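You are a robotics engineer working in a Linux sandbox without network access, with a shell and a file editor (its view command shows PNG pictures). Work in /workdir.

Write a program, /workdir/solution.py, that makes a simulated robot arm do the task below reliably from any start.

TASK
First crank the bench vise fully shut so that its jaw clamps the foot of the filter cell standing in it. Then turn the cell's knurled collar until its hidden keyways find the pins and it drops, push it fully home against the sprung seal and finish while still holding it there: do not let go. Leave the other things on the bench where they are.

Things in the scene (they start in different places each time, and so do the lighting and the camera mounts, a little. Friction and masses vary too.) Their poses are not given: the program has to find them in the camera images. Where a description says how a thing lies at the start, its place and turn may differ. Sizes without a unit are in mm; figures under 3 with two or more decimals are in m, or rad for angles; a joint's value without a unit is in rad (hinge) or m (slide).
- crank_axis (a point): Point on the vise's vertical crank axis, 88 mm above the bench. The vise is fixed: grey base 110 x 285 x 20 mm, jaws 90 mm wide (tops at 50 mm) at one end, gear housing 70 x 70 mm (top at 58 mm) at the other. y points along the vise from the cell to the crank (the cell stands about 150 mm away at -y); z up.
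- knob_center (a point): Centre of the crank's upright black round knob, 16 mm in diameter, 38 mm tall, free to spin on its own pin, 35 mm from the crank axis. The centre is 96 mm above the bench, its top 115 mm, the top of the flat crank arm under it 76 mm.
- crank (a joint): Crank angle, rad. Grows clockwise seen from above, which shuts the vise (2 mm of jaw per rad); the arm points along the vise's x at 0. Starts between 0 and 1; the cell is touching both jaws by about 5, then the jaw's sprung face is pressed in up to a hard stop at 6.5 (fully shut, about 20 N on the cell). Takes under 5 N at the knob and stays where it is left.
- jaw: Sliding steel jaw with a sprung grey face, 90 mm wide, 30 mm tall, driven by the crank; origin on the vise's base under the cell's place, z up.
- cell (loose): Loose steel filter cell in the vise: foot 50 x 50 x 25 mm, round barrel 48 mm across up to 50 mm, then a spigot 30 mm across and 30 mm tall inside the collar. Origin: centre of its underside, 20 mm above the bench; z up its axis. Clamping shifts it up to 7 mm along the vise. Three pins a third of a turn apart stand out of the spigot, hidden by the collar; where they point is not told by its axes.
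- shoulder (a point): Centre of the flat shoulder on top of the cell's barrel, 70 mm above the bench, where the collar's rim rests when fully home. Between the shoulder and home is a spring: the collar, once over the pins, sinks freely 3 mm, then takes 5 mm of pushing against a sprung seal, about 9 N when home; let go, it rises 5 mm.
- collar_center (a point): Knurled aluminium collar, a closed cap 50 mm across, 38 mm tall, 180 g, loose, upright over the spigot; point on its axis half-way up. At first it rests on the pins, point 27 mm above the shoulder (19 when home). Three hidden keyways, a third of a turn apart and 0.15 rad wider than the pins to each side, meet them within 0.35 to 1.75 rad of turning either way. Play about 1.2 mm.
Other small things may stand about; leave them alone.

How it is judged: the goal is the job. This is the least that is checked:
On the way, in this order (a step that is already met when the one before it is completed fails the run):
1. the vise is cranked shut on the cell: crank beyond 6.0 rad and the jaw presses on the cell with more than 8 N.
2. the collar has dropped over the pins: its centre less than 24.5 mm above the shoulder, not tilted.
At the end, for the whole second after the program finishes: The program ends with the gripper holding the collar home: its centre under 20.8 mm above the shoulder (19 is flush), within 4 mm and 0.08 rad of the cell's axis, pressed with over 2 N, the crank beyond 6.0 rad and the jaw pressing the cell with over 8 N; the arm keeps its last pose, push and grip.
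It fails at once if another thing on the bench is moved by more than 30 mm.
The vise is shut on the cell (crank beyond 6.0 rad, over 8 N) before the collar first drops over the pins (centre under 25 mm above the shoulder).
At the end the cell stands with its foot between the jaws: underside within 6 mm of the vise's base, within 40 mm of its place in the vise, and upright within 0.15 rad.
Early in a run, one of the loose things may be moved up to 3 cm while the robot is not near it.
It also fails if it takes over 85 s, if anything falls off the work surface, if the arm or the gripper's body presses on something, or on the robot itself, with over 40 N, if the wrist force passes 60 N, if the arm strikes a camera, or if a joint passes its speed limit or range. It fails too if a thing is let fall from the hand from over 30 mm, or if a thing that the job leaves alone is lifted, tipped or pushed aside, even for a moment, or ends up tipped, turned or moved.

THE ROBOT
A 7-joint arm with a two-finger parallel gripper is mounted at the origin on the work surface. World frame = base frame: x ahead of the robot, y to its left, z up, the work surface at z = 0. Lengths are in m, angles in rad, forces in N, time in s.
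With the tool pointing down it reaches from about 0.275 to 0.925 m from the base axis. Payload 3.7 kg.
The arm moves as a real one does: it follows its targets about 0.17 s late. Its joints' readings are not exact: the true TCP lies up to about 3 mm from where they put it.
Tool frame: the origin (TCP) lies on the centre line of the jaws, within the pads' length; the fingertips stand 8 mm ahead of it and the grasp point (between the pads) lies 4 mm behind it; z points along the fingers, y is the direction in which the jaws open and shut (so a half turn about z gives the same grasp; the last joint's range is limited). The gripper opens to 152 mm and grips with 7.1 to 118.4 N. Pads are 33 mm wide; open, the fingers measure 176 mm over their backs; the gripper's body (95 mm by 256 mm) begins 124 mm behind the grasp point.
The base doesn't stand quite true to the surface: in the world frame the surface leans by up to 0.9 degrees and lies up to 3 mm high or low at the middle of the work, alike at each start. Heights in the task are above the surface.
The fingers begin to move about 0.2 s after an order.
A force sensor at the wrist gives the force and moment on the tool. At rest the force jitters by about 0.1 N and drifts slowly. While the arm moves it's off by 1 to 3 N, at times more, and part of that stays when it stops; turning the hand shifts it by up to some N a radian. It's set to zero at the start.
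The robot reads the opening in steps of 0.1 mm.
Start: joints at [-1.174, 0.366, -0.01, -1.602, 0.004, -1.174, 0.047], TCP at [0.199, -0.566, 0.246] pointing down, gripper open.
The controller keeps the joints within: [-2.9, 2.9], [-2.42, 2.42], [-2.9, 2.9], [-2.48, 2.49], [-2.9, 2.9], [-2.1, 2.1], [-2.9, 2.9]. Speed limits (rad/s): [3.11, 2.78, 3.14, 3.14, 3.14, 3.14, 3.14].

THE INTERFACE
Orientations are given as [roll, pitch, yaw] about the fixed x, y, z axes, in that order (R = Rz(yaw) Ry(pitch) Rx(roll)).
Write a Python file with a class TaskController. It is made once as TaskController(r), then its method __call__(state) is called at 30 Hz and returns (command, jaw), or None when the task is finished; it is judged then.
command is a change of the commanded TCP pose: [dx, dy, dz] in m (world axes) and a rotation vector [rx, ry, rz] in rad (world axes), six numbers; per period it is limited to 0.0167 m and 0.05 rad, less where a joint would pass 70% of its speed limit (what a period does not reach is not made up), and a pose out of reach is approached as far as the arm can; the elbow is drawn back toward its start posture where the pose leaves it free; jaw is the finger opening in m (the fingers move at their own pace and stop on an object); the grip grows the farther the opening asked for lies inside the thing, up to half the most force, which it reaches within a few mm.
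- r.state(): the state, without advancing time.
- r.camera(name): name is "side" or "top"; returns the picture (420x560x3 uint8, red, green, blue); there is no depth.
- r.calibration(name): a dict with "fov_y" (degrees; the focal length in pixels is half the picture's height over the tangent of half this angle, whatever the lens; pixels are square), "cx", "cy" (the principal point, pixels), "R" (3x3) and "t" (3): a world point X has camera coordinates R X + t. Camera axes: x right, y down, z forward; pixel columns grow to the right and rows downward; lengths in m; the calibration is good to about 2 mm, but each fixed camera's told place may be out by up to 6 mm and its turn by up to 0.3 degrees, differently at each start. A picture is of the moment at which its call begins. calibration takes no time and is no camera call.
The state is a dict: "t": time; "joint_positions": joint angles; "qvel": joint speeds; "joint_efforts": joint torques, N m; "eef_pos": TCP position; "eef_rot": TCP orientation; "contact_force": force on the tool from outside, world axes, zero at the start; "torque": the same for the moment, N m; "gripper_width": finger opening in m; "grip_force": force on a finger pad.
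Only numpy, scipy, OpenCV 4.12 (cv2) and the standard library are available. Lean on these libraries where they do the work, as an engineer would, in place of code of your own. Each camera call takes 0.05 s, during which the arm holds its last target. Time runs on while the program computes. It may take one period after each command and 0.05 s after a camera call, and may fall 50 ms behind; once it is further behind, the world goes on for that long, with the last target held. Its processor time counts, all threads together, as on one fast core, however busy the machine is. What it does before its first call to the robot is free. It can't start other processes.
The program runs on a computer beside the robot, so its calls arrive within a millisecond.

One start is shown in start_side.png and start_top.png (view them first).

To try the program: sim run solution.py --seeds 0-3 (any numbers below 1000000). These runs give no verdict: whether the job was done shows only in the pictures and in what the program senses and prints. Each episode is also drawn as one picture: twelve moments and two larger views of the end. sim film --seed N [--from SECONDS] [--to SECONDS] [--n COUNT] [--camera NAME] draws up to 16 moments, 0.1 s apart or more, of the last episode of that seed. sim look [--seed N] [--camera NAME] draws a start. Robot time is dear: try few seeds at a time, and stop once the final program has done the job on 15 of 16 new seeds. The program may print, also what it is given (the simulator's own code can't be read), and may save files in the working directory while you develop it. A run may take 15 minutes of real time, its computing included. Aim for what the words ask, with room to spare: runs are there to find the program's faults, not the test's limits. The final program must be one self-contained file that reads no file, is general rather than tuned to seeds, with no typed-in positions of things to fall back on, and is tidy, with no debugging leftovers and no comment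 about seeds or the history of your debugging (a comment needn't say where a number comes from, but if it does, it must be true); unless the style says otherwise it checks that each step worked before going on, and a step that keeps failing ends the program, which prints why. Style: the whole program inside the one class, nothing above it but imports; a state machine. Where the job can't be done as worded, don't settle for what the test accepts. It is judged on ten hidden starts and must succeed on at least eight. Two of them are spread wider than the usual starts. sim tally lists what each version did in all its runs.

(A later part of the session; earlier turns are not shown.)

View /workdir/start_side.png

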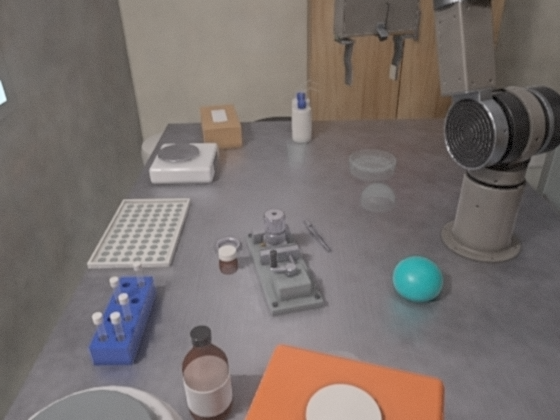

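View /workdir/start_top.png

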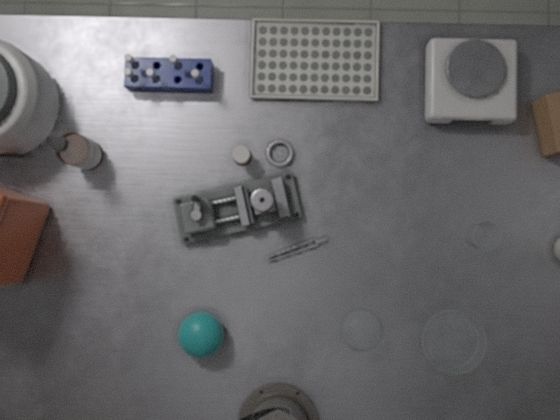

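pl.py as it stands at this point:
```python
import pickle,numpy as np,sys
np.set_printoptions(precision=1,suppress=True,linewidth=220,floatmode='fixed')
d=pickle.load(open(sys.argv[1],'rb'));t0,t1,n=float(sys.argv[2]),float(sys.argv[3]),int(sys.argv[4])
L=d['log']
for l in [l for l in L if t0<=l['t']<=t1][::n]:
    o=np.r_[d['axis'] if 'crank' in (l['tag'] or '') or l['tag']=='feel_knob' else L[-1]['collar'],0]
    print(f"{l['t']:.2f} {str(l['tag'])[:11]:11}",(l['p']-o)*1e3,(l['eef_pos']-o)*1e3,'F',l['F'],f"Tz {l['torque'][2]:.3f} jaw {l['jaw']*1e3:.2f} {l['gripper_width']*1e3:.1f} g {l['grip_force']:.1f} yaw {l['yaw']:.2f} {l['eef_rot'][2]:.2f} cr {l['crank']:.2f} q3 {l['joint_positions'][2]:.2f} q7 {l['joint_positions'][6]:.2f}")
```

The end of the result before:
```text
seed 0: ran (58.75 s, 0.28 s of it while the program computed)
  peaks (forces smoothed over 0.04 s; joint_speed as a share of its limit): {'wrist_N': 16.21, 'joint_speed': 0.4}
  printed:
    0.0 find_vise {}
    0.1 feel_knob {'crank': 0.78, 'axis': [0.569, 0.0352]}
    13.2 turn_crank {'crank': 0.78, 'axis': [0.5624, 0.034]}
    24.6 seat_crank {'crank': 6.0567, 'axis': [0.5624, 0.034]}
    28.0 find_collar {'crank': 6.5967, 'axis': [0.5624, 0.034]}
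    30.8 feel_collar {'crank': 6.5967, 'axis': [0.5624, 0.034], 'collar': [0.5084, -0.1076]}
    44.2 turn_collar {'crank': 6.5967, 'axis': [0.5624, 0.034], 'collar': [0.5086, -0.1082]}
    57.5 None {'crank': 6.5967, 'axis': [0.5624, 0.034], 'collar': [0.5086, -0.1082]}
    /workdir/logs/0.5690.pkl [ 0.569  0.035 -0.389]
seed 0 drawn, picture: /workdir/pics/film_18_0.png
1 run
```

```bash
cd /workdir; python3 pl.py logs/0.5690.pkl 4 44 8;  python3 pl.py logs/0.5690.pkl 44 60 4
```

View /workdir/pics/film_18_0.png

```text
4.02 feel_knob   [ 20.2 -31.0 150.0] [ 21.0 -30.7 175.3] F [-6.3 -3.1 -0.8] Tz 0.064 jaw 56.00 56.0 g 0.0 yaw 0.40 0.40 cr 0.78 q3 0.26 q7 -0.24
4.28 feel_knob   [ 20.2 -31.0 149.6] [ 20.5 -31.9 153.2] F [0.3 0.2 0.7] Tz 0.046 jaw 56.00 56.0 g 0.0 yaw 0.40 0.40 cr 0.78 q3 0.23 q7 -0.24
4.55 feel_knob   [ 20.2 -31.0 141.2] [ 19.6 -32.4 148.9] F [-0.1  0.5  1.4] Tz 0.055 jaw 56.00 56.0 g 0.0 yaw 0.40 0.40 cr 0.78 q3 0.20 q7 -0.25
4.82 feel_knob   [ 20.2 -31.0 126.5] [ 22.1 -31.6 139.2] F [0.2 0.1 1.3] Tz 0.057 jaw 56.00 56.0 g 0.0 yaw 0.40 0.40 cr 0.78 q3 0.18 q7 -0.26
5.08 feel_knob   [ 20.2 -31.0 111.4] [ 20.6 -31.5 123.2] F [-0.2  0.1  0.9] Tz 0.059 jaw 56.00 56.0 g 0.0 yaw 0.40 0.40 cr 0.78 q3 0.16 q7 -0.27
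5.35 feel_knob   [ 20.2 -31.0 101.9] [ 20.3 -31.5 109.2] F [-0.1  0.4  1.4] Tz 0.068 jaw 56.00 56.0 g 0.0 yaw 0.40 0.40 cr 0.78 q3 0.14 q7 -0.27
5.62 feel_knob   [ 20.2 -31.0 101.0] [ 20.1 -31.5 102.2] F [-0.3  0.3  1.1] Tz 0.061 jaw 56.00 56.0 g 0.0 yaw 0.40 0.40 cr 0.78 q3 0.12 q7 -0.28
5.88 feel_knob   [ 20.2 -31.0 101.0] [ 18.3 -31.6 100.9] F [0.1 0.1 1.4] Tz 0.057 jaw 56.00 56.0 g 0.0 yaw 0.40 0.40 cr 0.78 q3 0.10 q7 -0.29
6.15 feel_knob   [ 20.2 -31.0 101.0] [ 16.6 -31.7  99.9] F [-0.1  0.5  1.0] Tz 0.059 jaw 55.40 56.0 g 0.0 yaw 0.40 0.40 cr 0.78 q3 0.09 q7 -0.30
6.42 feel_knob   [ 20.2 -31.0 101.0] [ 19.8 -31.5 101.3] F [-0.2  0.3  1.2] Tz 0.060 jaw 50.60 55.3 g 0.0 yaw 0.40 0.40 cr 0.78 q3 0.08 q7 -0.30
6.68 feel_knob   [ 20.2 -31.0 101.0] [ 20.5 -31.5 101.6] F [-0.0  0.4  1.4] Tz 0.057 jaw 45.80 50.7 g 0.0 yaw 0.40 0.40 cr 0.78 q3 0.07 q7 -0.31
6.95 feel_knob   [ 20.2 -31.0 101.0] [ 20.8 -31.4 101.7] F [-0.3  0.5  1.4] Tz 0.061 jaw 41.00 45.7 g 0.0 yaw 0.40 0.40 cr 0.78 q3 0.06 q7 -0.31
7.22 feel_knob   [ 20.2 -31.0 101.0] [ 20.9 -31.5 101.7] F [-0.4  0.6  1.2] Tz 0.060 jaw 36.20 41.0 g 0.0 yaw 0.40 0.40 cr 0.78 q3 0.05 q7 -0.32
7.48 feel_knob   [ 20.2 -31.0 101.0] [ 21.1 -31.4 101.7] F [-0.1  0.4  1.2] Tz 0.066 jaw 31.40 36.2 g 0.0 yaw 0.40 0.40 cr 0.78 q3 0.04 q7 -0.32
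7.75 feel_knob   [ 20.2 -31.0 101.0] [ 20.8 -31.4 101.7] F [-0.2  0.5  1.2] Tz 0.058 jaw 26.60 31.4 g 0.0 yaw 0.40 0.40 cr 0.78 q3 0.03 q7 -0.33
8.02 feel_knob   [ 20.2 -31.0 101.0] [ 20.4 -31.5 101.7] F [0.1 0.4 1.3] Tz 0.062 jaw 21.80 26.5 g 0.0 yaw 0.40 0.40 cr 0.78 q3 0.03 q7 -0.33
8.28 feel_knob   [ 20.2 -31.0 101.0] [ 20.3 -31.5 101.7] F [0.1 0.5 1.2] Tz 0.062 jaw 17.00 21.8 g 0.0 yaw 0.40 0.40 cr 0.78 q3 0.02 q7 -0.34
8.55 feel_knob   [ 20.2 -31.0 101.0] [ 19.8 -30.4 101.6] F [-2.0  5.1  2.8] Tz 0.026 jaw 56.00 17.0 g 2.4 yaw 0.40 0.40 cr 0.78 q3 0.02 q7 -0.34
8.82 feel_knob   [ 20.2 -31.0 101.0] [ 20.1 -32.1 101.8] F [-0.1  0.3  1.0] Tz 0.057 jaw 56.00 50.1 g 0.0 yaw 0.40 0.40 cr 0.78 q3 0.01 q7 -0.34
9.08 feel_knob   [ 20.2 -30.9 101.0] [ 20.1 -31.7 101.7] F [-0.7 -0.1  1.3] Tz 0.061 jaw 56.00 56.0 g 0.0 yaw 0.46 0.41 cr 0.78 q3 0.01 q7 -0.35
9.35 feel_knob   [ 20.1 -30.7 101.0] [ 21.3 -28.2 101.1] F [ 0.3 -0.2  1.1] Tz 0.057 jaw 56.00 56.0 g 0.0 yaw 0.70 0.52 cr 0.78 q3 0.02 q7 -0.45
9.62 feel_knob   [ 20.0 -30.4 101.0] [ 22.5 -27.2  98.3] F [ 0.9 -1.8  1.4] Tz 0.075 jaw 56.00 56.0 g 0.0 yaw 1.05 0.78 cr 0.78 q3 0.08 q7 -0.69
9.88 feel_knob   [ 19.9 -30.1 101.0] [ 21.9 -27.0  98.4] F [ 0.3 -3.7  1.3] Tz 0.098 jaw 56.00 56.0 g 0.0 yaw 1.42 1.14 cr 0.78 q3 0.15 q7 -1.00
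10.15 feel_knob   [ 19.8 -29.9 101.0] [ 21.8 -26.6  98.4] F [ 2.2 -3.9  1.0] Tz 0.100 jaw 56.00 56.0 g 0.0 yaw 1.74 1.50 cr 0.78 q3 0.21 q7 -1.33
10.42 feel_knob   [ 19.7 -29.7 101.0] [ 22.0 -26.1  98.3] F [ 3.3 -5.0  1.6] Tz 0.099 jaw 56.00 56.0 g 0.0 yaw 1.94 1.79 cr 0.78 q3 0.26 q7 -1.60
10.68 feel_knob   [ 19.7 -29.7 101.0] [ 22.1 -25.8  98.4] F [ 4.5 -5.4  1.7] Tz 0.099 jaw 56.00 56.0 g 0.0 yaw 1.97 1.95 cr 0.78 q3 0.27 q7 -1.75
10.95 feel_knob   [ 19.7 -29.7 101.0] [ 21.1 -32.1 101.0] F [ 4.8 -6.2  1.2] Tz 0.091 jaw 56.00 56.0 g 0.0 yaw 1.97 1.97 cr 0.78 q3 0.25 q7 -1.78
11.22 feel_knob   [ 19.7 -29.7 101.0] [ 18.3 -31.0 101.3] F [ 3.8 -5.2  0.7] Tz 0.089 jaw 51.20 55.7 g 0.0 yaw 1.97 1.97 cr 0.78 q3 0.22 q7 -1.80
11.48 feel_knob   [ 19.7 -29.7 101.0] [ 16.0 -30.5 101.5] F [ 3.5 -5.3  0.6] Tz 0.090 jaw 46.40 51.3 g 0.0 yaw 1.97 1.97 cr 0.78 q3 0.19 q7 -1.81
11.75 feel_knob   [ 19.7 -29.7 101.0] [ 19.9 -30.3 104.6] F [ 4.5 -5.7  2.0] Tz 0.093 jaw 41.60 46.3 g 0.0 yaw 1.97 1.97 cr 0.78 q3 0.17 q7 -1.82
12.02 feel_knob   [ 19.7 -29.7 101.0] [ 19.8 -30.2 102.3] F [ 4.4 -5.7  0.8] Tz 0.095 jaw 36.80 41.6 g 0.0 yaw 1.97 1.97 cr 0.78 q3 0.15 q7 -1.83
12.28 feel_knob   [ 19.7 -29.7 101.0] [ 19.9 -30.2 101.7] F [ 4.3 -5.4  1.1] Tz 0.086 jaw 32.00 36.8 g 0.0 yaw 1.97 1.97 cr 0.78 q3 0.13 q7 -1.84
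12.55 feel_knob   [ 19.7 -29.7 101.0] [ 20.0 -30.1 101.7] F [ 4.4 -5.3  1.3] Tz 0.091 jaw 27.20 32.0 g 0.0 yaw 1.97 1.97 cr 0.78 q3 0.12 q7 -1.85
12.82 feel_knob   [ 19.7 -29.7 101.0] [ 19.8 -30.5 101.6] F [ 2.3 -6.1  3.0] Tz 0.084 jaw 56.00 27.3 g 1.2 yaw 1.97 1.97 cr 0.78 q3 0.10 q7 -1.86
13.08 feel_knob   [ 19.7 -29.7 101.0] [ 20.5 -29.9 101.8] F [ 4.7 -5.3  1.6] Tz 0.095 jaw 56.00 51.3 g 0.0 yaw 1.97 1.97 cr 0.78 q3 0.09 q7 -1.87
13.35 turn_crank  [ 14.6 -31.8 101.0] [ 20.0 -30.2 101.7] F [ 4.5 -5.3  1.8] Tz 0.087 jaw 56.00 56.0 g 0.0 yaw 1.97 1.97 cr 0.78 q3 0.08 q7 -1.87
13.62 turn_crank  [ 13.7 -32.2 101.0] [ 17.2 -32.4 101.1] F [ 4.2 -5.4  1.0] Tz 0.093 jaw 20.00 56.0 g 0.0 yaw 1.97 1.97 cr 0.78 q3 0.06 q7 -1.88
13.88 turn_crank  [ 13.7 -32.2 101.0] [ 13.8 -32.7  99.9] F [ 4.2 -5.2  1.3] Tz 0.086 jaw 20.00 22.1 g 0.0 yaw 1.97 1.97 cr 0.78 q3 0.05 q7 -1.89
14.15 turn_crank  [ 12.9 -32.5 101.0] [ 13.2 -32.6 101.0] F [ 5.6 -4.3 -0.1] Tz 0.080 jaw 20.00 20.0 g 0.8 yaw 1.95 1.97 cr 0.80 q3 0.05 q7 -1.89
14.42 turn_crank  [ 10.2 -33.5 101.0] [ 11.9 -33.0 101.6] F [ 6.6 -4.6 -1.0] Tz 0.093 jaw 20.00 20.0 g 1.2 yaw 1.87 1.93 cr 0.89 q3 0.03 q7 -1.86
14.68 turn_crank  [  5.6 -34.6 101.0] [  9.4 -34.2 102.5] F [ 5.8 -4.3 -1.2] Tz 0.084 jaw 20.00 20.0 g 1.2 yaw 1.73 1.83 cr 1.02 q3 -0.00 q7 -1.79
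14.95 turn_crank  [ -0.7 -35.0 101.0] [  6.8 -35.0 103.9] F [ 5.0 -4.7 -1.1] Tz 0.084 jaw 20.00 20.0 g 1.2 yaw 1.55 1.69 cr 1.20 q3 -0.04 q7 -1.66
15.22 turn_crank  [ -8.4 -34.0 101.0] [  0.2 -35.3 104.1] F [ 4.9 -4.8 -1.6] Tz 0.089 jaw 20.00 20.0 g 1.4 yaw 1.33 1.50 cr 1.42 q3 -0.09 q7 -1.50
15.48 turn_crank  [-16.6 -30.8 101.0] [ -7.5 -33.9 104.6] F [ 3.4 -4.8 -0.9] Tz 0.080 jaw 20.00 20.0 g 1.4 yaw 1.08 1.27 cr 1.68 q3 -0.14 q7 -1.30
15.75 turn_crank  [-24.5 -25.0 101.0] [-15.4 -30.2 105.8] F [ 3.5 -4.6 -1.6] Tz 0.079 jaw 20.00 20.0 g 1.4 yaw 0.80 1.01 cr 1.96 q3 -0.20 q7 -1.06
16.02 turn_crank  [-30.8 -16.7 101.0] [-22.2 -23.7 108.1] F [ 1.7 -4.2 -1.3] Tz 0.062 jaw 20.00 20.0 g 1.5 yaw 0.50 0.72 cr 2.26 q3 -0.26 q7 -0.80
16.28 turn_crank  [-34.4  -6.4 101.0] [-27.9 -15.1 108.0] F [ 1.0 -3.1  2.9] Tz 0.054 jaw 20.00 20.0 g 1.5 yaw 0.19 0.42 cr 2.57 q3 -0.32 q7 -0.51
16.55 turn_crank  [-34.7   4.7 101.0] [-33.3  -5.4 106.2] F [ 0.4 -1.0  4.0] Tz 0.045 jaw 20.00 20.0 g 1.5 yaw -0.13 0.11 cr 2.89 q3 -0.37 q7 -0.21
16.82 turn_crank  [-31.5  15.3 101.0] [-34.9   5.1 104.9] F [0.5 0.1 4.9] Tz 0.019 jaw 20.00 20.0 g 1.5 yaw -0.45 -0.21 cr 3.20 q3 -0.42 q7 0.10
17.08 turn_crank  [-25.3  24.2 101.0] [-31.4  15.4 104.8] F [0.6 0.8 5.7] Tz 0.006 jaw 20.00 20.0 g 1.6 yaw -0.76 -0.53 cr 3.52 q3 -0.47 q7 0.40
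17.35 turn_crank  [-17.0  30.6 101.0] [-25.1  23.9 104.7] F [1.4 2.3 4.5] Tz 0.005 jaw 20.00 20.0 g 1.6 yaw -1.06 -0.84 cr 3.82 q3 -0.50 q7 0.70
17.62 turn_crank  [ -7.9  34.1 101.0] [-16.8  29.7 104.7] F [2.6 3.9 4.3] Tz -0.007 jaw 20.00 20.0 g 1.5 yaw -1.34 -1.14 cr 4.10 q3 -0.53 q7 0.98
17.88 turn_crank  [  0.9  35.0 101.0] [ -7.9  32.9 104.7] F [4.0 4.2 4.0] Tz 0.008 jaw 20.00 20.0 g 1.5 yaw -1.60 -1.41 cr 4.35 q3 -0.55 q7 1.24
18.15 turn_crank  [  8.5  33.9 101.0] [  0.6  33.9 104.7] F [4.3 3.7 3.1] Tz 0.016 jaw 20.00 20.0 g 1.4 yaw -1.82 -1.65 cr 4.57 q3 -0.56 q7 1.47
18.42 turn_crank  [ 14.5  31.9 101.0] [  7.4  36.4 104.7] F [5.3 3.7 2.6] Tz -0.003 jaw 20.00 20.0 g 1.3 yaw -2.00 -1.86 cr 4.75 q3 -0.57 q7 1.68
18.68 turn_crank  [ 18.7  29.6 101.0] [ 12.8  33.0 105.6] F [ 5.9  3.4 -1.1] Tz -0.001 jaw 20.00 20.0 g 1.4 yaw -2.13 -2.03 cr 4.89 q3 -0.57 q7 1.85
18.95 turn_crank  [ 21.0  28.0 101.0] [ 16.9  32.0 104.7] F [7.5 3.4 3.7] Tz 0.006 jaw 20.00 20.0 g 1.3 yaw -2.22 -2.16 cr 4.97 q3 -0.55 q7 1.98
19.22 turn_crank  [ 21.7  27.5 101.0] [ 16.5  29.7 100.4] F [7.1 3.5 4.0] Tz 0.014 jaw 50.00 20.0 g 1.3 yaw -2.24 -2.23 cr 4.99 q3 -0.52 q7 2.06
19.48 turn_crank  [ 21.7  27.5 101.0] [ 21.5  27.8 101.5] F [9.5 1.3 1.3] Tz 0.013 jaw 50.00 27.7 g 0.0 yaw -2.24 -2.24 cr 4.99 q3 -0.48 q7 2.10
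19.75 turn_crank  [ 21.7  27.5 101.0] [ 26.5  27.3 104.0] F [9.7 1.5 1.9] Tz 0.008 jaw 50.00 49.9 g 0.0 yaw -2.18 -2.23 cr 4.99 q3 -0.43 q7 2.12
20.02 turn_crank  [ 21.7  27.5 101.0] [ 22.8  26.9 102.1] F [9.0 2.1 0.8] Tz 0.008 jaw 50.00 50.1 g 0.0 yaw -2.02 -2.15 cr 4.99 q3 -0.38 q7 2.07
20.28 turn_crank  [ 21.7  27.5 101.0] [ 22.7  26.8 102.2] F [8.7 2.2 1.6] Tz 0.003 jaw 50.00 50.1 g 0.0 yaw -1.78 -1.97 cr 4.99 q3 -0.31 q7 1.94
20.55 turn_crank  [ 21.7  27.5 101.0] [ 22.7  26.8 102.2] F [8.0 3.3 1.2] Tz -0.002 jaw 50.00 50.1 g 0.0 yaw -1.48 -1.71 cr 4.99 q3 -0.22 q7 1.74
20.82 turn_crank  [ 21.7  27.5 101.0] [ 22.7  26.8 102.3] F [6.1 4.0 1.1] Tz -0.003 jaw 50.00 50.1 g 0.0 yaw -1.13 -1.40 cr 4.99 q3 -0.13 q7 1.48
21.08 turn_crank  [ 21.7  27.5 101.0] [ 22.7  26.8 102.3] F [5.2 4.0 1.4] Tz 0.010 jaw 50.00 50.1 g 0.0 yaw -0.76 -1.04 cr 4.99 q3 -0.04 q7 1.18
21.35 turn_crank  [ 21.7  27.5 101.0] [ 22.8  26.9 102.4] F [3.1 4.0 1.9] Tz 0.012 jaw 50.00 50.1 g 0.0 yaw -0.39 -0.67 cr 4.99 q3 0.05 q7 0.86
21.62 turn_crank  [ 21.7  27.5 101.0] [ 22.8  26.9 102.4] F [1.3 3.6 1.3] Tz 0.028 jaw 50.00 50.1 g 0.0 yaw -0.03 -0.30 cr 4.99 q3 0.13 q7 0.53
21.88 turn_crank  [ 21.7  27.5 101.0] [ 22.9  27.0 102.5] F [0.6 1.8 1.7] Tz 0.046 jaw 50.00 50.1 g 0.0 yaw 0.30 0.05 cr 4.99 q3 0.19 q7 0.21
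22.15 turn_crank  [ 21.7  27.5 101.0] [ 23.0  27.0 102.5] F [0.0 0.6 0.9] Tz 0.056 jaw 50.00 50.1 g 0.0 yaw 0.58 0.37 cr 4.99 q3 0.25 q7 -0.08
22.42 turn_crank  [ 21.7  27.5 101.0] [ 23.2  27.2 102.5] F [-0.3 -0.7  1.0] Tz 0.076 jaw 50.00 50.1 g 0.0 yaw 0.78 0.63 cr 4.99 q3 0.28 q7 -0.32
22.68 turn_crank  [ 21.7  27.5 101.0] [ 23.4  27.4 102.6] F [-0.2 -2.0  1.3] Tz 0.086 jaw 50.00 50.1 g 0.0 yaw 0.89 0.81 cr 4.99 q3 0.29 q7 -0.49
22.95 turn_crank  [ 21.7  27.5 101.0] [ 23.1  25.6 102.5] F [ 0.0 -1.6  1.5] Tz 0.084 jaw 20.00 50.1 g 0.0 yaw 0.90 0.89 cr 4.99 q3 0.29 q7 -0.58
23.22 turn_crank  [ 21.7  27.5 101.0] [ 19.5  24.5 102.5] F [-0.3 -1.7  1.1] Tz 0.106 jaw 20.00 24.6 g 1.5 yaw 0.90 0.90 cr 4.99 q3 0.25 q7 -0.61
23.48 turn_crank  [ 23.4  26.0 101.0] [ 22.1  27.2 103.8] F [-1.8 -0.2  4.0] Tz 0.091 jaw 20.00 20.1 g 1.3 yaw 0.84 0.90 cr 5.06 q3 0.22 q7 -0.62
23.75 turn_crank  [ 28.8  19.9 101.0] [ 26.4  25.1 102.3] F [-2.6  0.9  4.2] Tz 0.083 jaw 20.00 20.0 g 1.5 yaw 0.60 0.78 cr 5.29 q3 0.17 q7 -0.54
24.02 turn_crank  [ 33.5  10.1 101.0] [ 32.4  18.5 102.2] F [-1.9  3.0  3.8] Tz 0.070 jaw 20.00 20.0 g 1.6 yaw 0.29 0.53 cr 5.60 q3 0.09 q7 -0.34
24.28 turn_crank  [ 35.0   0.3 101.0] [ 36.6   8.7 102.1] F [-0.2  4.7  4.1] Tz 0.058 jaw 20.00 20.1 g 1.8 yaw 0.01 0.22 cr 5.88 q3 0.01 q7 -0.10
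24.55 turn_crank  [ 34.6  -5.2 101.0] [ 37.8  -0.5 102.1] F [0.8 6.0 2.9] Tz 0.041 jaw 20.00 20.1 g 1.7 yaw -0.15 -0.03 cr 6.04 q3 -0.05 q7 0.11
24.82 seat_crank  [ 34.3  -6.8 101.0] [ 36.9  -5.0 102.1] F [1.3 6.1 2.0] Tz 0.037 jaw 20.00 20.0 g 1.7 yaw -0.20 -0.15 cr 6.09 q3 -0.08 q7 0.20
25.08 seat_crank  [ 33.9  -8.6 101.0] [ 35.2  -7.6 102.0] F [1.9 6.6 3.8] Tz 0.041 jaw 20.00 20.0 g 1.7 yaw -0.25 -0.21 cr 6.14 q3 -0.09 q7 0.25
25.35 seat_crank  [ 33.4 -10.4 101.0] [ 34.2  -9.6 101.8] F [1.8 6.6 4.6] Tz 0.045 jaw 20.00 20.0 g 1.7 yaw -0.30 -0.26 cr 6.20 q3 -0.10 q7 0.30
25.62 seat_crank  [ 32.8 -12.2 101.0] [ 33.6 -11.4 101.8] F [2.8 6.5 4.9] Tz 0.032 jaw 20.00 20.0 g 1.7 yaw -0.36 -0.32 cr 6.25 q3 -0.10 q7 0.35
25.88 seat_crank  [ 32.1 -13.9 101.0] [ 33.0 -13.1 101.8] F [2.8 6.8 4.1] Tz 0.035 jaw 20.00 20.0 g 1.7 yaw -0.41 -0.37 cr 6.30 q3 -0.11 q7 0.39
26.15 seat_crank  [ 31.3 -15.6 101.0] [ 32.4 -14.8 101.9] F [3.5 6.5 1.5] Tz 0.025 jaw 20.00 20.1 g 1.8 yaw -0.46 -0.42 cr 6.36 q3 -0.12 q7 0.44
26.42 seat_crank  [ 30.4 -17.3 101.0] [ 32.0 -16.3 102.1] F [ 3.5  6.7 -2.0] Tz 0.030 jaw 20.00 20.1 g 1.8 yaw -0.52 -0.48 cr 6.41 q3 -0.12 q7 0.49
26.68 seat_crank  [ 29.5 -18.9 101.0] [ 31.6 -18.0 102.4] F [ 3.8  7.3 -2.2] Tz 0.020 jaw 20.00 20.1 g 1.8 yaw -0.57 -0.53 cr 6.46 q3 -0.13 q7 0.54
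26.95 seat_crank  [ 28.4 -20.4 101.0] [ 30.3 -19.7 102.3] F [4.5 7.3 4.9] Tz 0.021 jaw 20.00 20.1 g 1.9 yaw -0.62 -0.58 cr 6.52 q3 -0.13 q7 0.58
27.22 seat_crank  [ 27.3 -21.9 101.0] [ 28.3 -21.2 101.3] F [5.8 8.6 6.2] Tz 0.018 jaw 20.00 20.1 g 2.5 yaw -0.68 -0.64 cr 6.57 q3 -0.14 q7 0.63
27.48 seat_crank  [ 26.1 -23.3 101.0] [ 28.5 -21.7 101.1] F [ 8.5 11.3 10.0] Tz 0.020 jaw 20.00 20.1 g 4.4 yaw -0.73 -0.69 cr 6.62 q3 -0.14 q7 0.68
27.75 seat_crank  [ 26.7 -22.6 101.0] [ 28.7 -22.0 100.9] F [10.6 12.9 13.7] Tz 0.025 jaw 46.00 20.1 g 5.7 yaw -0.70 -0.72 cr 6.60 q3 -0.14 q7 0.71
28.02 find_collar [ 80.5 119.5 101.0] [ 79.0 120.7  98.2] F [3.1 4.6 1.4] Tz 0.016 jaw 46.00 45.3 g 0.0 yaw -0.70 -0.71 cr 6.60 q3 -0.13 q7 0.71
28.28 find_collar [ 80.5 119.5 119.6] [ 80.5 119.4 101.5] F [3.7 4.4 0.9] Tz 0.022 jaw 46.00 46.0 g 0.0 yaw -0.70 -0.70 cr 6.60 q3 -0.12 q7 0.71
28.55 find_collar [ 80.5 119.5 175.2] [ 75.7 118.5 131.4] F [2.9 3.9 0.2] Tz 0.014 jaw 46.00 46.0 g 0.0 yaw -0.70 -0.70 cr 6.60 q3 -0.11 q7 0.72
28.82 find_collar [ 80.5 119.5 217.7] [ 77.2 118.6 186.9] F [2.8 3.5 1.4] Tz 0.017 jaw 46.00 46.0 g 0.0 yaw -0.70 -0.70 cr 6.60 q3 -0.10 q7 0.73
29.08 find_collar [ 76.8 101.2 221.3] [ 79.0 117.9 217.8] F [3.5 5.4 2.4] Tz 0.024 jaw 46.00 46.0 g 0.0 yaw -0.70 -0.70 cr 6.60 q3 -0.10 q7 0.73
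29.35 find_collar [ 57.5  34.3 226.2] [ 77.9  88.8 224.6] F [5.2 6.4 3.0] Tz 0.014 jaw 46.00 46.0 g 0.0 yaw -0.70 -0.70 cr 6.60 q3 -0.10 q7 0.68
29.62 find_collar [ 17.4 -53.3 233.1] [ 55.7  13.2 231.3] F [3.0 6.3 0.2] Tz 0.023 jaw 46.00 46.0 g 0.0 yaw -0.70 -0.69 cr 6.60 q3 -0.12 q7 0.54
29.88 find_collar [ -39.1 -133.9  240.5] [ 10.7 -76.4 238.8] F [4.1 3.9 0.7] Tz 0.020 jaw 46.00 46.0 g 0.0 yaw -0.70 -0.69 cr 6.60 q3 -0.15 q7 0.37
30.15 find_collar [ -94.7 -189.8  246.6] [ -47.4 -152.9  246.1] F [2.0 3.4 1.6] Tz 0.012 jaw 46.00 46.0 g 0.0 yaw -0.70 -0.69 cr 6.60 q3 -0.19 q7 0.19
30.42 find_collar [-126.3 -214.8  249.8] [ -99.4 -202.1  251.8] F [2.8 2.9 1.4] Tz 0.009 jaw 46.00 46.0 g 0.0 yaw -0.71 -0.70 cr 6.60 q3 -0.22 q7 0.06
30.68 find_collar [-127.8 -215.9  250.0] [-124.5 -217.4  252.2] F [2.3 4.1 1.7] Tz 0.016 jaw 46.00 46.0 g 0.0 yaw -0.71 -0.70 cr 6.60 q3 -0.22 q7 0.01
31.15 feel_collar [-115.8 -203.4  250.0] [-127.4 -216.0  250.8] F [3.1 4.1 1.6] Tz 0.037 jaw 80.00 46.0 g 0.0 yaw -0.70 -0.70 cr 6.60 q3 -0.21 q7 0.01
31.42 feel_collar [ -67.3 -142.4  250.0] [-105.5 -192.4  250.3] F [1.8 2.1 1.4] Tz 0.017 jaw 80.00 76.7 g 0.0 yaw -0.70 -0.72 cr 6.60 q3 -0.18 q7 0.08
< truncated lines 104-148 >
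...42 feel_collar [ -0.4   0.3 107.0] [ -0.3  -0.2 107.7] F [-2.9 -6.1  0.9] Tz 0.080 jaw 50.67 53.3 g 0.0 yaw 0.89 0.89 cr 6.60 q3 0.01 q7 -1.04
43.68 feel_collar [ -0.4   0.3 107.0] [ -0.2  -0.2 107.8] F [-2.8 -6.3  1.3] Tz 0.075 jaw 48.00 50.7 g 0.2 yaw 0.89 0.89 cr 6.60 q3 -0.00 q7 -1.05
43.95 feel_collar [ -0.4   0.3 107.0] [ -0.1  -0.2 107.7] F [-3.0 -6.3  1.6] Tz 0.080 jaw 80.00 49.0 g 52.4 yaw 0.89 0.89 cr 6.60 q3 -0.01 q7 -1.05
44.02 feel_collar [ -0.4   0.3 107.0] [ -0.1  -0.2 107.7] F [-2.8 -6.3  1.2] Tz 0.083 jaw 80.00 51.4 g 0.0 yaw 0.89 0.89 cr 6.60 q3 -0.01 q7 -1.05
44.15 feel_collar [ -0.4   0.3 107.0] [ -0.6  -0.1 107.7] F [-3.0 -6.2  0.8] Tz 0.076 jaw 80.00 74.9 g 0.0 yaw 0.89 0.89 cr 6.60 q3 -0.01 q7 -1.05
44.28 turn_collar [  0.0   0.0 107.0] [ -0.6  -0.1 107.7] F [-2.8 -6.2  0.7] Tz 0.085 jaw 56.00 79.7 g 0.0 yaw 0.89 0.89 cr 6.60 q3 -0.02 q7 -1.05
44.42 turn_collar [  0.0   0.0 107.0] [ -0.2  -0.3 107.7] F [-3.1 -6.3  0.8] Tz 0.084 jaw 56.00 80.0 g 0.0 yaw 0.89 0.89 cr 6.60 q3 -0.02 q7 -1.06
44.55 turn_collar [  0.0   0.0 107.0] [  0.1  -0.5 107.7] F [-2.9 -6.4  0.6] Tz 0.072 jaw 56.00 66.0 g 0.0 yaw 0.89 0.89 cr 6.60 q3 -0.02 q7 -1.06
44.68 turn_collar [  0.0   0.0 107.0] [  0.2  -0.5 107.7] F [-3.1 -6.3  0.8] Tz 0.075 jaw 56.00 56.6 g 0.0 yaw 0.89 0.89 cr 6.60 q3 -0.02 q7 -1.06
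44.82 turn_collar [  0.0   0.0 107.0] [  0.3  -0.5 107.7] F [-3.0 -6.4  0.8] Tz 0.085 jaw 56.00 56.0 g 0.0 yaw 0.89 0.89 cr 6.60 q3 -0.03 q7 -1.06
44.95 turn_collar [  0.0   0.0 107.0] [  0.3  -0.5 107.7] F [-2.4 -6.4  0.5] Tz 0.085 jaw 56.00 56.0 g 0.0 yaw 0.89 0.89 cr 6.60 q3 -0.03 q7 -1.06
45.08 turn_collar [  0.0   0.0 107.0] [ -0.2  -0.4 107.7] F [-3.1 -6.5  0.9] Tz 0.079 jaw 56.00 56.0 g 0.0 yaw 0.89 0.89 cr 6.60 q3 -0.03 q7 -1.06
45.22 turn_collar [  0.0   0.1 107.0] [ -0.1  -0.4 107.7] F [-3.1 -6.5  0.8] Tz 0.085 jaw 56.00 56.0 g 0.0 yaw 0.89 0.89 cr 6.60 q3 -0.03 q7 -1.06
45.35 turn_collar [  0.1   0.2 107.0] [ -0.0  -0.4 107.7] F [-3.1 -6.6  0.8] Tz 0.088 jaw 56.00 56.0 g 0.0 yaw 0.89 0.89 cr 6.60 q3 -0.04 q7 -1.06
45.48 turn_collar [  0.1   0.3 107.0] [ -0.0  -0.3 107.7] F [-3.2 -6.6  0.8] Tz 0.085 jaw 56.00 56.0 g 0.0 yaw 0.89 0.89 cr 6.60 q3 -0.04 q7 -1.06
45.62 turn_collar [  0.1   0.3 107.0] [  0.1  -0.2 107.7] F [-3.1 -6.6  0.8] Tz 0.090 jaw 56.00 56.0 g 0.0 yaw 0.89 0.89 cr 6.60 q3 -0.04 q7 -1.07
45.75 turn_collar [  0.1   0.3 107.0] [  0.1  -0.2 107.7] F [-0.0  0.1 -0.0] Tz 0.081 jaw 51.00 56.0 g 0.0 yaw 0.89 0.89 cr 6.60 q3 -0.04 q7 -1.07
45.88 turn_collar [  0.1   0.3 107.0] [  0.1  -0.2 107.7] F [-0.0  0.0  0.0] Tz 0.083 jaw 51.00 56.0 g 0.0 yaw 0.89 0.89 cr 6.60 q3 -0.04 q7 -1.07
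46.02 turn_collar [  0.1   0.3 107.0] [  0.1  -0.2 107.7] F [0.1 0.1 0.0] Tz 0.084 jaw 51.00 51.7 g 0.0 yaw 0.89 0.89 cr 6.60 q3 -0.04 q7 -1.07
46.15 turn_collar [  0.1   0.3 107.0] [  0.2  -0.2 107.7] F [-0.0  0.1  0.1] Tz 0.076 jaw 50.95 51.1 g 0.0 yaw 0.89 0.89 cr 6.60 q3 -0.05 q7 -1.07
46.28 turn_collar [  0.1   0.3 107.0] [  0.2  -0.2 107.7] F [0.0 0.1 0.1] Tz 0.085 jaw 50.86 51.0 g 0.0 yaw 0.89 0.89 cr 6.60 q3 -0.05 q7 -1.07
46.42 turn_collar [  0.1   0.3 107.0] [  0.2  -0.2 107.7] F [-0.1  0.1 -0.0] Tz 0.079 jaw 50.77 51.0 g 0.0 yaw 0.89 0.89 cr 6.60 q3 -0.05 q7 -1.07
46.55 turn_collar [  0.1   0.3 107.0] [  0.2  -0.2 107.7] F [0.0 0.1 0.1] Tz 0.084 jaw 50.67 50.8 g 0.0 yaw 0.89 0.89 cr 6.60 q3 -0.05 q7 -1.07
46.68 turn_collar [  0.1   0.3 107.0] [  0.3  -0.2 107.7] F [-0.1  0.0  0.0] Tz 0.079 jaw 50.58 50.8 g 0.0 yaw 0.89 0.89 cr 6.60 q3 -0.05 q7 -1.07
46.82 turn_collar [  0.1   0.3 107.0] [  0.3  -0.2 107.7] F [-0.1  0.1  0.0] Tz 0.084 jaw 50.49 50.7 g 0.1 yaw 0.89 0.89 cr 6.60 q3 -0.05 q7 -1.07
46.95 turn_collar [  0.1   0.3 107.0] [  0.3  -0.2 107.7] F [-0.3  0.2  0.2] Tz 0.075 jaw 50.40 50.5 g 0.2 yaw 0.89 0.89 cr 6.60 q3 -0.05 q7 -1.07
47.08 turn_collar [  0.1   0.3 107.0] [  0.2  -0.2 107.7] F [0.2 0.1 0.3] Tz 0.087 jaw 50.30 50.5 g 0.0 yaw 0.89 0.89 cr 6.60 q3 -0.06 q7 -1.07
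47.22 turn_collar [  0.1   0.3 107.0] [  0.0  -0.2 107.7] F [0.1 0.3 0.2] Tz 0.078 jaw 50.21 50.4 g 0.0 yaw 0.89 0.89 cr 6.60 q3 -0.06 q7 -1.07
47.35 turn_collar [  0.1   0.3 107.0] [  0.0  -0.2 107.7] F [0.1 0.2 0.3] Tz 0.085 jaw 50.12 50.4 g 0.0 yaw 0.89 0.89 cr 6.60 q3 -0.06 q7 -1.07
47.48 turn_collar [  0.1   0.3 107.0] [  0.0  -0.2 107.7] F [-0.0  0.3  0.3] Tz 0.082 jaw 50.02 50.2 g 0.0 yaw 0.89 0.89 cr 6.60 q3 -0.06 q7 -1.08
47.62 turn_collar [  0.1   0.3 107.0] [  0.0  -0.2 107.7] F [-0.0  0.2  0.3] Tz 0.080 jaw 49.93 50.1 g 0.1 yaw 0.89 0.89 cr 6.60 q3 -0.06 q7 -1.08
47.75 turn_collar [  0.1   0.3 107.0] [  0.0  -0.2 107.7] F [-0.2  0.4  0.4] Tz 0.078 jaw 49.84 50.1 g 0.2 yaw 0.89 0.89 cr 6.60 q3 -0.06 q7 -1.08
47.88 turn_collar [  0.1   0.3 107.0] [  0.0  -0.2 107.7] F [-0.2  0.6  0.4] Tz 0.081 jaw 49.75 49.9 g 0.6 yaw 0.89 0.89 cr 6.60 q3 -0.06 q7 -1.08
48.02 turn_collar [  0.1   0.3 107.0] [  0.1  -0.2 107.7] F [-0.1  0.5  0.4] Tz 0.079 jaw 49.67 49.9 g 1.7 yaw 0.89 0.89 cr 6.60 q3 -0.06 q7 -1.08
48.15 turn_collar [  0.1   0.3 107.0] [  0.1  -0.2 107.7] F [-0.2  0.4  0.5] Tz 0.087 jaw 49.61 49.8 g 3.1 yaw 0.89 0.89 cr 6.60 q3 -0.06 q7 -1.08
48.28 turn_collar [  0.1   0.3 107.0] [  0.1  -0.2 107.7] F [-0.3  0.4  0.4] Tz 0.081 jaw 49.56 49.8 g 4.4 yaw 0.89 0.89 cr 6.60 q3 -0.06 q7 -1.08
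48.42 turn_collar [  0.1   0.3 107.0] [  0.1  -0.2 107.7] F [-0.2  0.4  0.4] Tz 0.084 jaw 49.53 49.8 g 5.5 yaw 0.89 0.89 cr 6.60 q3 -0.06 q7 -1.08
48.55 turn_collar [  0.1   0.3 106.7] [  0.1  -0.2 107.7] F [-0.2  0.4  0.5] Tz 0.081 jaw 49.50 49.8 g 6.4 yaw 0.89 0.89 cr 6.60 q3 -0.06 q7 -1.08
48.68 turn_collar [  0.1   0.3 106.5] [  0.1  -0.2 107.6] F [0.0 0.5 1.6] Tz 0.084 jaw 49.49 49.6 g 7.0 yaw 0.89 0.89 cr 6.60 q3 -0.06 q7 -1.08
48.82 turn_collar [  0.1   0.3 106.2] [  0.1  -0.2 107.5] F [0.3 0.6 3.7] Tz 0.079 jaw 49.48 49.6 g 7.4 yaw 0.89 0.89 cr 6.60 q3 -0.07 q7 -1.08
48.95 turn_collar [  0.1   0.3 105.9] [  0.1  -0.2 107.4] F [0.8 0.6 6.1] Tz 0.081 jaw 49.48 49.6 g 7.7 yaw 0.85 0.89 cr 6.60 q3 -0.07 q7 -1.08
49.08 turn_collar [  0.1   0.3 105.7] [  0.1  -0.2 107.3] F [0.2 0.1 8.4] Tz 0.106 jaw 49.48 49.6 g 7.8 yaw 0.82 0.87 cr 6.60 q3 -0.07 q7 -1.06
49.22 turn_collar [  0.1   0.3 105.4] [  0.2  -0.3 107.2] F [-0.4  1.4 10.4] Tz 0.123 jaw 49.47 49.6 g 7.9 yaw 0.78 0.84 cr 6.60 q3 -0.08 q7 -1.03
49.35 turn_collar [  0.1   0.3 105.1] [  0.3  -0.4 107.0] F [ 0.0  1.5 12.3] Tz 0.107 jaw 49.47 49.6 g 8.0 yaw 0.74 0.80 cr 6.60 q3 -0.09 q7 -1.00
49.48 turn_collar [  0.1   0.3 104.9] [  0.5  -0.3 106.9] F [ 0.5  1.3 12.6] Tz 0.087 jaw 49.47 49.6 g 8.0 yaw 0.70 0.77 cr 6.60 q3 -0.10 q7 -0.97
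49.62 turn_collar [  0.1   0.3 104.6] [  0.6  -0.2 106.7] F [ 1.2  2.2 11.8] Tz 0.054 jaw 49.47 49.6 g 8.0 yaw 0.67 0.73 cr 6.60 q3 -0.10 q7 -0.94
49.75 turn_collar [  0.1   0.3 104.3] [  0.4  -0.1 106.3] F [ 0.6  1.1 10.1] Tz -0.005 jaw 49.48 49.6 g 8.1 yaw 0.63 0.69 cr 6.60 q3 -0.11 q7 -0.90
49.88 turn_collar [  0.1   0.3 104.1] [ -0.3  -0.3 105.8] F [-0.3  0.0  6.0] Tz -0.034 jaw 49.48 49.6 g 8.1 yaw 0.59 0.65 cr 6.60 q3 -0.12 q7 -0.87
50.02 turn_collar [  0.1   0.3 103.8] [ -0.7  -0.6 105.2] F [ 2.3 -0.6  1.9] Tz -0.057 jaw 49.48 49.6 g 8.1 yaw 0.56 0.61 cr 6.60 q3 -0.13 q7 -0.83
50.15 turn_collar [  0.1   0.3 103.5] [ -0.7  -0.4 104.8] F [ 1.8 -0.2  2.0] Tz 0.027 jaw 49.48 49.6 g 8.0 yaw 0.52 0.58 cr 6.60 q3 -0.13 q7 -0.80
50.28 turn_collar [  0.1   0.3 103.3] [ -0.7  -0.1 104.3] F [1.3 0.3 1.4] Tz 0.068 jaw 49.48 49.6 g 8.0 yaw 0.48 0.54 cr 6.60 q3 -0.14 q7 -0.77
50.42 turn_collar [  0.1   0.3 103.0] [ -0.7   0.2 103.9] F [0.2 1.5 1.5] Tz 0.080 jaw 49.48 49.6 g 7.9 yaw 0.44 0.50 cr 6.60 q3 -0.14 q7 -0.73
50.55 turn_collar [  0.1   0.3 102.7] [ -0.7   0.2 103.7] F [-0.7  2.3  1.8] Tz 0.078 jaw 49.48 49.6 g 7.9 yaw 0.41 0.46 cr 6.60 q3 -0.15 q7 -0.70
50.68 turn_collar [  0.1   0.3 102.5] [ -0.5   0.2 103.4] F [-1.0  3.5  2.7] Tz 0.079 jaw 49.48 49.6 g 7.9 yaw 0.37 0.42 cr 6.60 q3 -0.16 q7 -0.66
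50.82 turn_collar [  0.1   0.3 102.2] [ -0.3   0.2 103.2] F [-1.3  3.9  3.1] Tz 0.073 jaw 49.48 49.6 g 8.0 yaw 0.33 0.39 cr 6.60 q3 -0.16 q7 -0.63
50.95 turn_collar [  0.1   0.3 101.9] [ -0.1   0.0 103.0] F [-1.3  3.7  2.9] Tz 0.077 jaw 49.48 49.6 g 8.0 yaw 0.29 0.35 cr 6.60 q3 -0.17 q7 -0.59
51.08 turn_collar [  0.1   0.3 101.7] [  0.0  -0.1 102.8] F [-1.4  3.8  3.1] Tz 0.074 jaw 49.48 49.6 g 8.0 yaw 0.26 0.31 cr 6.60 q3 -0.17 q7 -0.56
51.22 turn_collar [  0.1   0.3 101.4] [  0.2  -0.2 102.5] F [-0.5  4.2  3.7] Tz 0.076 jaw 49.47 49.6 g 8.0 yaw 0.22 0.28 cr 6.60 q3 -0.17 q7 -0.52
51.35 turn_collar [  0.1   0.3 101.1] [  0.3  -0.4 102.4] F [-0.7  3.6  4.3] Tz 0.148 jaw 49.47 49.6 g 7.9 yaw 0.18 0.24 cr 6.60 q3 -0.18 q7 -0.49
51.48 turn_collar [  0.1   0.3 100.9] [  0.3  -0.6 102.1] F [-0.9  3.7  5.8] Tz 0.386 jaw 49.47 49.6 g 7.7 yaw 0.14 0.20 cr 6.60 q3 -0.18 q7 -0.45
51.62 turn_collar [  0.1   0.3 100.6] [  0.7  -0.5 101.9] F [0.2 3.5 5.2] Tz 0.347 jaw 49.46 49.6 g 6.5 yaw 0.11 0.16 cr 6.60 q3 -0.19 q7 -0.42
51.75 turn_collar [  0.1   0.3 100.3] [  0.7  -0.5 101.7] F [0.2 3.3 5.6] Tz 0.372 jaw 49.44 49.6 g 6.6 yaw 0.07 0.13 cr 6.60 q3 -0.19 q7 -0.38
51.88 turn_collar [  0.1   0.3 100.1] [  0.7  -0.5 101.5] F [0.0 3.5 5.8] Tz 0.436 jaw 49.43 49.6 g 7.7 yaw 0.03 0.09 cr 6.60 q3 -0.20 q7 -0.35
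52.02 turn_collar [ 0.1  0.3 99.8] [  0.9  -0.6 101.3] F [0.4 3.6 7.6] Tz 0.549 jaw 49.44 49.6 g 9.9 yaw -0.00 0.05 cr 6.60 q3 -0.20 q7 -0.32
52.15 turn_collar [ 0.1  0.3 99.5] [  1.1  -0.6 101.1] F [0.0 4.0 7.8] Tz 0.693 jaw 49.48 49.8 g 11.9 yaw -0.04 0.02 cr 6.60 q3 -0.20 q7 -0.28
52.28 turn_collar [ 0.1  0.3 99.3] [  1.1  -0.7 100.9] F [0.7 4.1 8.2] Tz 0.767 jaw 49.54 49.8 g 13.4 yaw -0.08 -0.02 cr 6.60 q3 -0.21 q7 -0.25
52.42 turn_collar [ 0.1  0.3 99.0] [  1.2  -0.7 100.7] F [-0.2  4.2  9.9] Tz 0.785 jaw 49.61 49.8 g 14.2 yaw -0.12 -0.06 cr 6.60 q3 -0.21 q7 -0.21
52.55 turn_collar [ 0.1  0.3 98.7] [  1.2  -0.7 100.5] F [1.3 4.1 7.6] Tz 0.784 jaw 49.68 49.9 g 14.3 yaw -0.15 -0.10 cr 6.60 q3 -0.21 q7 -0.17
52.68 turn_collar [ 0.1  0.3 98.5] [  1.2  -0.7 100.1] F [1.3 4.2 7.9] Tz 0.708 jaw 49.75 49.9 g 13.6 yaw -0.19 -0.13 cr 6.60 q3 -0.21 q7 -0.14
52.82 turn_collar [ 0.1  0.3 98.2] [ 1.3 -0.8 99.9] F [1.8 4.3 8.1] Tz 0.596 jaw 49.80 49.9 g 12.1 yaw -0.23 -0.17 cr 6.60 q3 -0.22 q7 -0.10
52.95 turn_collar [ 0.1  0.3 97.9] [ 1.3 -0.8 99.6] F [1.5 4.4 7.7] Tz 0.473 jaw 49.84 50.1 g 9.7 yaw -0.27 -0.21 cr 6.60 q3 -0.22 q7 -0.07
53.08 turn_collar [ 0.1  0.3 97.7] [ 1.1 -0.8 99.2] F [1.2 4.6 5.5] Tz 0.289 jaw 49.83 49.9 g 6.2 yaw -0.30 -0.25 cr 6.60 q3 -0.22 q7 -0.03
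53.22 turn_collar [ 0.1  0.3 97.4] [ 0.8 -0.7 98.7] F [2.7 3.7 3.1] Tz 0.067 jaw 49.78 49.9 g 1.7 yaw -0.34 -0.29 cr 6.60 q3 -0.22 q7 0.01
53.35 turn_collar [ 0.1  0.3 97.1] [ 0.4 -0.6 98.3] F [2.2 4.3 1.7] Tz 0.086 jaw 49.70 49.9 g 1.5 yaw -0.38 -0.32 cr 6.60 q3 -0.23 q7 0.04
53.48 turn_collar [ 0.1  0.3 96.9] [ 0.1 -0.5 97.9] F [2.2 3.7 2.5] Tz 0.129 jaw 49.63 49.8 g 2.2 yaw -0.42 -0.36 cr 6.60 q3 -0.23 q7 0.08
53.62 turn_collar [ 0.1  0.3 96.6] [ 0.1 -0.5 97.6] F [2.6 3.7 2.7] Tz 0.174 jaw 49.57 49.8 g 3.3 yaw -0.45 -0.40 cr 6.60 q3 -0.23 q7 0.11
53.75 turn_collar [ 0.1  0.3 96.3] [-0.0 -0.4 97.3] F [2.5 3.4 3.5] Tz 0.274 jaw 49.53 49.8 g 5.2 yaw -0.49 -0.43 cr 6.60 q3 -0.23 q7 0.15
53.88 turn_collar [ 0.1  0.3 96.1] [ 0.4 -0.6 97.3] F [2.7 2.7 3.8] Tz 0.474 jaw 49.52 49.8 g 8.3 yaw -0.53 -0.47 cr 6.60 q3 -0.24 q7 0.19
54.02 turn_collar [ 0.1  0.3 95.8] [ 0.7 -0.8 97.2] F [3.0 2.0 6.3] Tz 0.648 jaw 49.54 49.8 g 11.3 yaw -0.56 -0.51 cr 6.60 q3 -0.24 q7 0.22
54.15 turn_collar [ 0.1  0.3 95.5] [ 0.9 -0.9 97.1] F [3.5 1.6 7.7] Tz 0.785 jaw 49.60 49.8 g 13.7 yaw -0.60 -0.54 cr 6.60 q3 -0.24 q7 0.26
54.28 turn_collar [ 0.1  0.3 95.3] [ 0.9 -1.0 96.9] F [3.7 2.0 8.9] Tz 0.827 jaw 49.68 49.9 g 15.2 yaw -0.64 -0.58 cr 6.60 q3 -0.24 q7 0.29
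54.42 turn_collar [ 0.1  0.3 95.0] [ 0.9 -1.0 96.8] F [ 4.1  2.5 10.0] Tz 0.846 jaw 49.77 49.9 g 15.9 yaw -0.68 -0.62 cr 6.60 q3 -0.24 q7 0.33
54.55 turn_collar [ 0.1  0.3 94.7] [ 0.8 -1.0 96.6] F [ 3.3  1.9 10.0] Tz 0.801 jaw 49.86 50.1 g 15.7 yaw -0.71 -0.66 cr 6.60 q3 -0.24 q7 0.37
54.68 turn_collar [ 0.1  0.3 94.5] [ 0.7 -1.0 96.2] F [3.1 1.9 7.3] Tz 0.698 jaw 49.94 50.1 g 14.1 yaw -0.75 -0.69 cr 6.60 q3 -0.25 q7 0.40
54.82 turn_collar [ 0.1  0.3 94.2] [ 0.7 -1.0 95.8] F [3.3 2.7 7.1] Tz 0.538 jaw 49.99 50.2 g 11.1 yaw -0.79 -0.73 cr 6.60 q3 -0.25 q7 0.44
54.95 turn_collar [ 0.1  0.3 93.9] [ 0.5 -0.7 95.4] F [2.7 3.1 4.1] Tz 0.267 jaw 49.99 50.1 g 6.1 yaw -0.83 -0.77 cr 6.60 q3 -0.25 q7 0.48
55.08 turn_collar [ 0.1  0.3 93.7] [ 0.3 -0.0 94.9] F [2.7 5.1 1.4] Tz 0.028 jaw 49.92 50.1 g 0.8 yaw -0.86 -0.81 cr 6.60 q3 -0.25 q7 0.51
55.22 turn_collar [ 0.1  0.3 93.4] [ 0.3  0.0 94.5] F [3.7 4.7 1.0] Tz 0.032 jaw 49.84 50.1 g 1.0 yaw -0.90 -0.84 cr 6.60 q3 -0.25 q7 0.55
55.35 turn_collar [ 0.1  0.3 93.1] [ 0.5 -0.2 94.3] F [3.7 4.3 0.9] Tz 0.053 jaw 49.76 49.9 g 0.9 yaw -0.94 -0.88 cr 6.60 q3 -0.25 q7 0.59
55.48 turn_collar [ 0.1  0.3 92.9] [ 0.4 -0.2 94.0] F [3.7 4.3 1.3] Tz 0.071 jaw 49.68 49.9 g 1.3 yaw -0.98 -0.92 cr 6.60 q3 -0.25 q7 0.62
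55.62 turn_collar [ 0.1  0.3 92.6] [ 0.3 -0.3 93.8] F [4.0 3.6 2.9] Tz 0.164 jaw 49.61 49.8 g 3.1 yaw -1.01 -0.96 cr 6.60 q3 -0.25 q7 0.66
55.75 turn_collar [ 0.1  0.3 92.3] [ 0.2 -0.4 93.6] F [4.3 4.4 5.5] Tz 0.340 jaw 49.58 49.8 g 6.4 yaw -1.05 -0.99 cr 6.60 q3 -0.26 q7 0.69
55.88 turn_collar [ 0.1  0.3 92.1] [ 0.1 -0.3 93.5] F [4.5 4.7 8.4] Tz 0.545 jaw 49.58 49.8 g 10.1 yaw -1.09 -1.03 cr 6.60 q3 -0.26 q7 0.73
56.02 turn_collar [ 0.1  0.3 91.8] [ 0.2 -0.4 93.3] F [ 4.2  5.8 11.3] Tz 0.716 jaw 49.63 49.9 g 13.2 yaw -1.12 -1.07 cr 6.60 q3 -0.26 q7 0.77
56.15 turn_collar [ 0.1  0.3 91.5] [ 0.1 -0.2 93.1] F [ 4.5  4.4 12.3] Tz 0.788 jaw 49.71 49.9 g 15.8 yaw -1.16 -1.10 cr 6.60 q3 -0.26 q7 0.80
56.28 turn_collar [ 0.1  0.3 91.3] [ 0.2 -0.3 92.9] F [ 4.9  5.3 13.3] Tz 0.862 jaw 49.81 50.1 g 17.2 yaw -1.20 -1.14 cr 6.60 q3 -0.26 q7 0.84
56.42 turn_collar [ 0.1  0.3 91.0] [ 0.1 -0.1 92.6] F [ 5.3  5.2 14.7] Tz 0.839 jaw 49.90 50.1 g 17.4 yaw -1.24 -1.18 cr 6.60 q3 -0.26 q7 0.88
56.55 turn_collar [ 0.1  0.3 90.7] [ 0.1 -0.2 92.3] F [ 5.5  6.6 14.0] Tz 0.758 jaw 49.99 50.2 g 16.3 yaw -1.27 -1.22 cr 6.60 q3 -0.26 q7 0.91
56.68 turn_collar [ 0.1  0.3 90.5] [ 0.1 -0.1 92.0] F [ 5.2  5.9 12.3] Tz 0.633 jaw 50.07 50.2 g 13.7 yaw -1.31 -1.25 cr 6.60 q3 -0.26 q7 0.95
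56.82 turn_collar [ 0.1  0.3 90.2] [ 0.1  0.1 91.6] F [5.3 5.1 7.8] Tz 0.363 jaw 50.11 50.2 g 8.5 yaw -1.35 -1.29 cr 6.60 q3 -0.26 q7 0.99
56.95 turn_collar [ 0.1  0.3 89.9] [ 0.0  0.5 90.9] F [5.8 6.9 0.4] Tz 0.001 jaw 50.04 50.1 g 0.1 yaw -1.39 -1.33 cr 6.60 q3 -0.26 q7 1.02
57.08 turn_collar [ 0.1  0.3 89.7] [ 0.1  0.5 90.5] F [ 6.0  6.8 -0.1] Tz -0.005 jaw 49.95 50.1 g 0.0 yaw -1.42 -1.37 cr 6.60 q3 -0.26 q7 1.06
57.22 turn_collar [ 0.1  0.3 89.4] [ 0.0  0.2 90.3] F [6.4 6.6 0.1] Tz -0.002 jaw 49.86 50.1 g 0.0 yaw -1.46 -1.41 cr 6.60 q3 -0.26 q7 1.10
57.35 turn_collar [ 0.1  0.3 89.1] [ 0.1  0.1 90.1] F [7.3 7.1 0.3] Tz 0.021 jaw 49.77 49.9 g 0.3 yaw -1.50 -1.44 cr 6.60 q3 -0.27 q7 1.13
```

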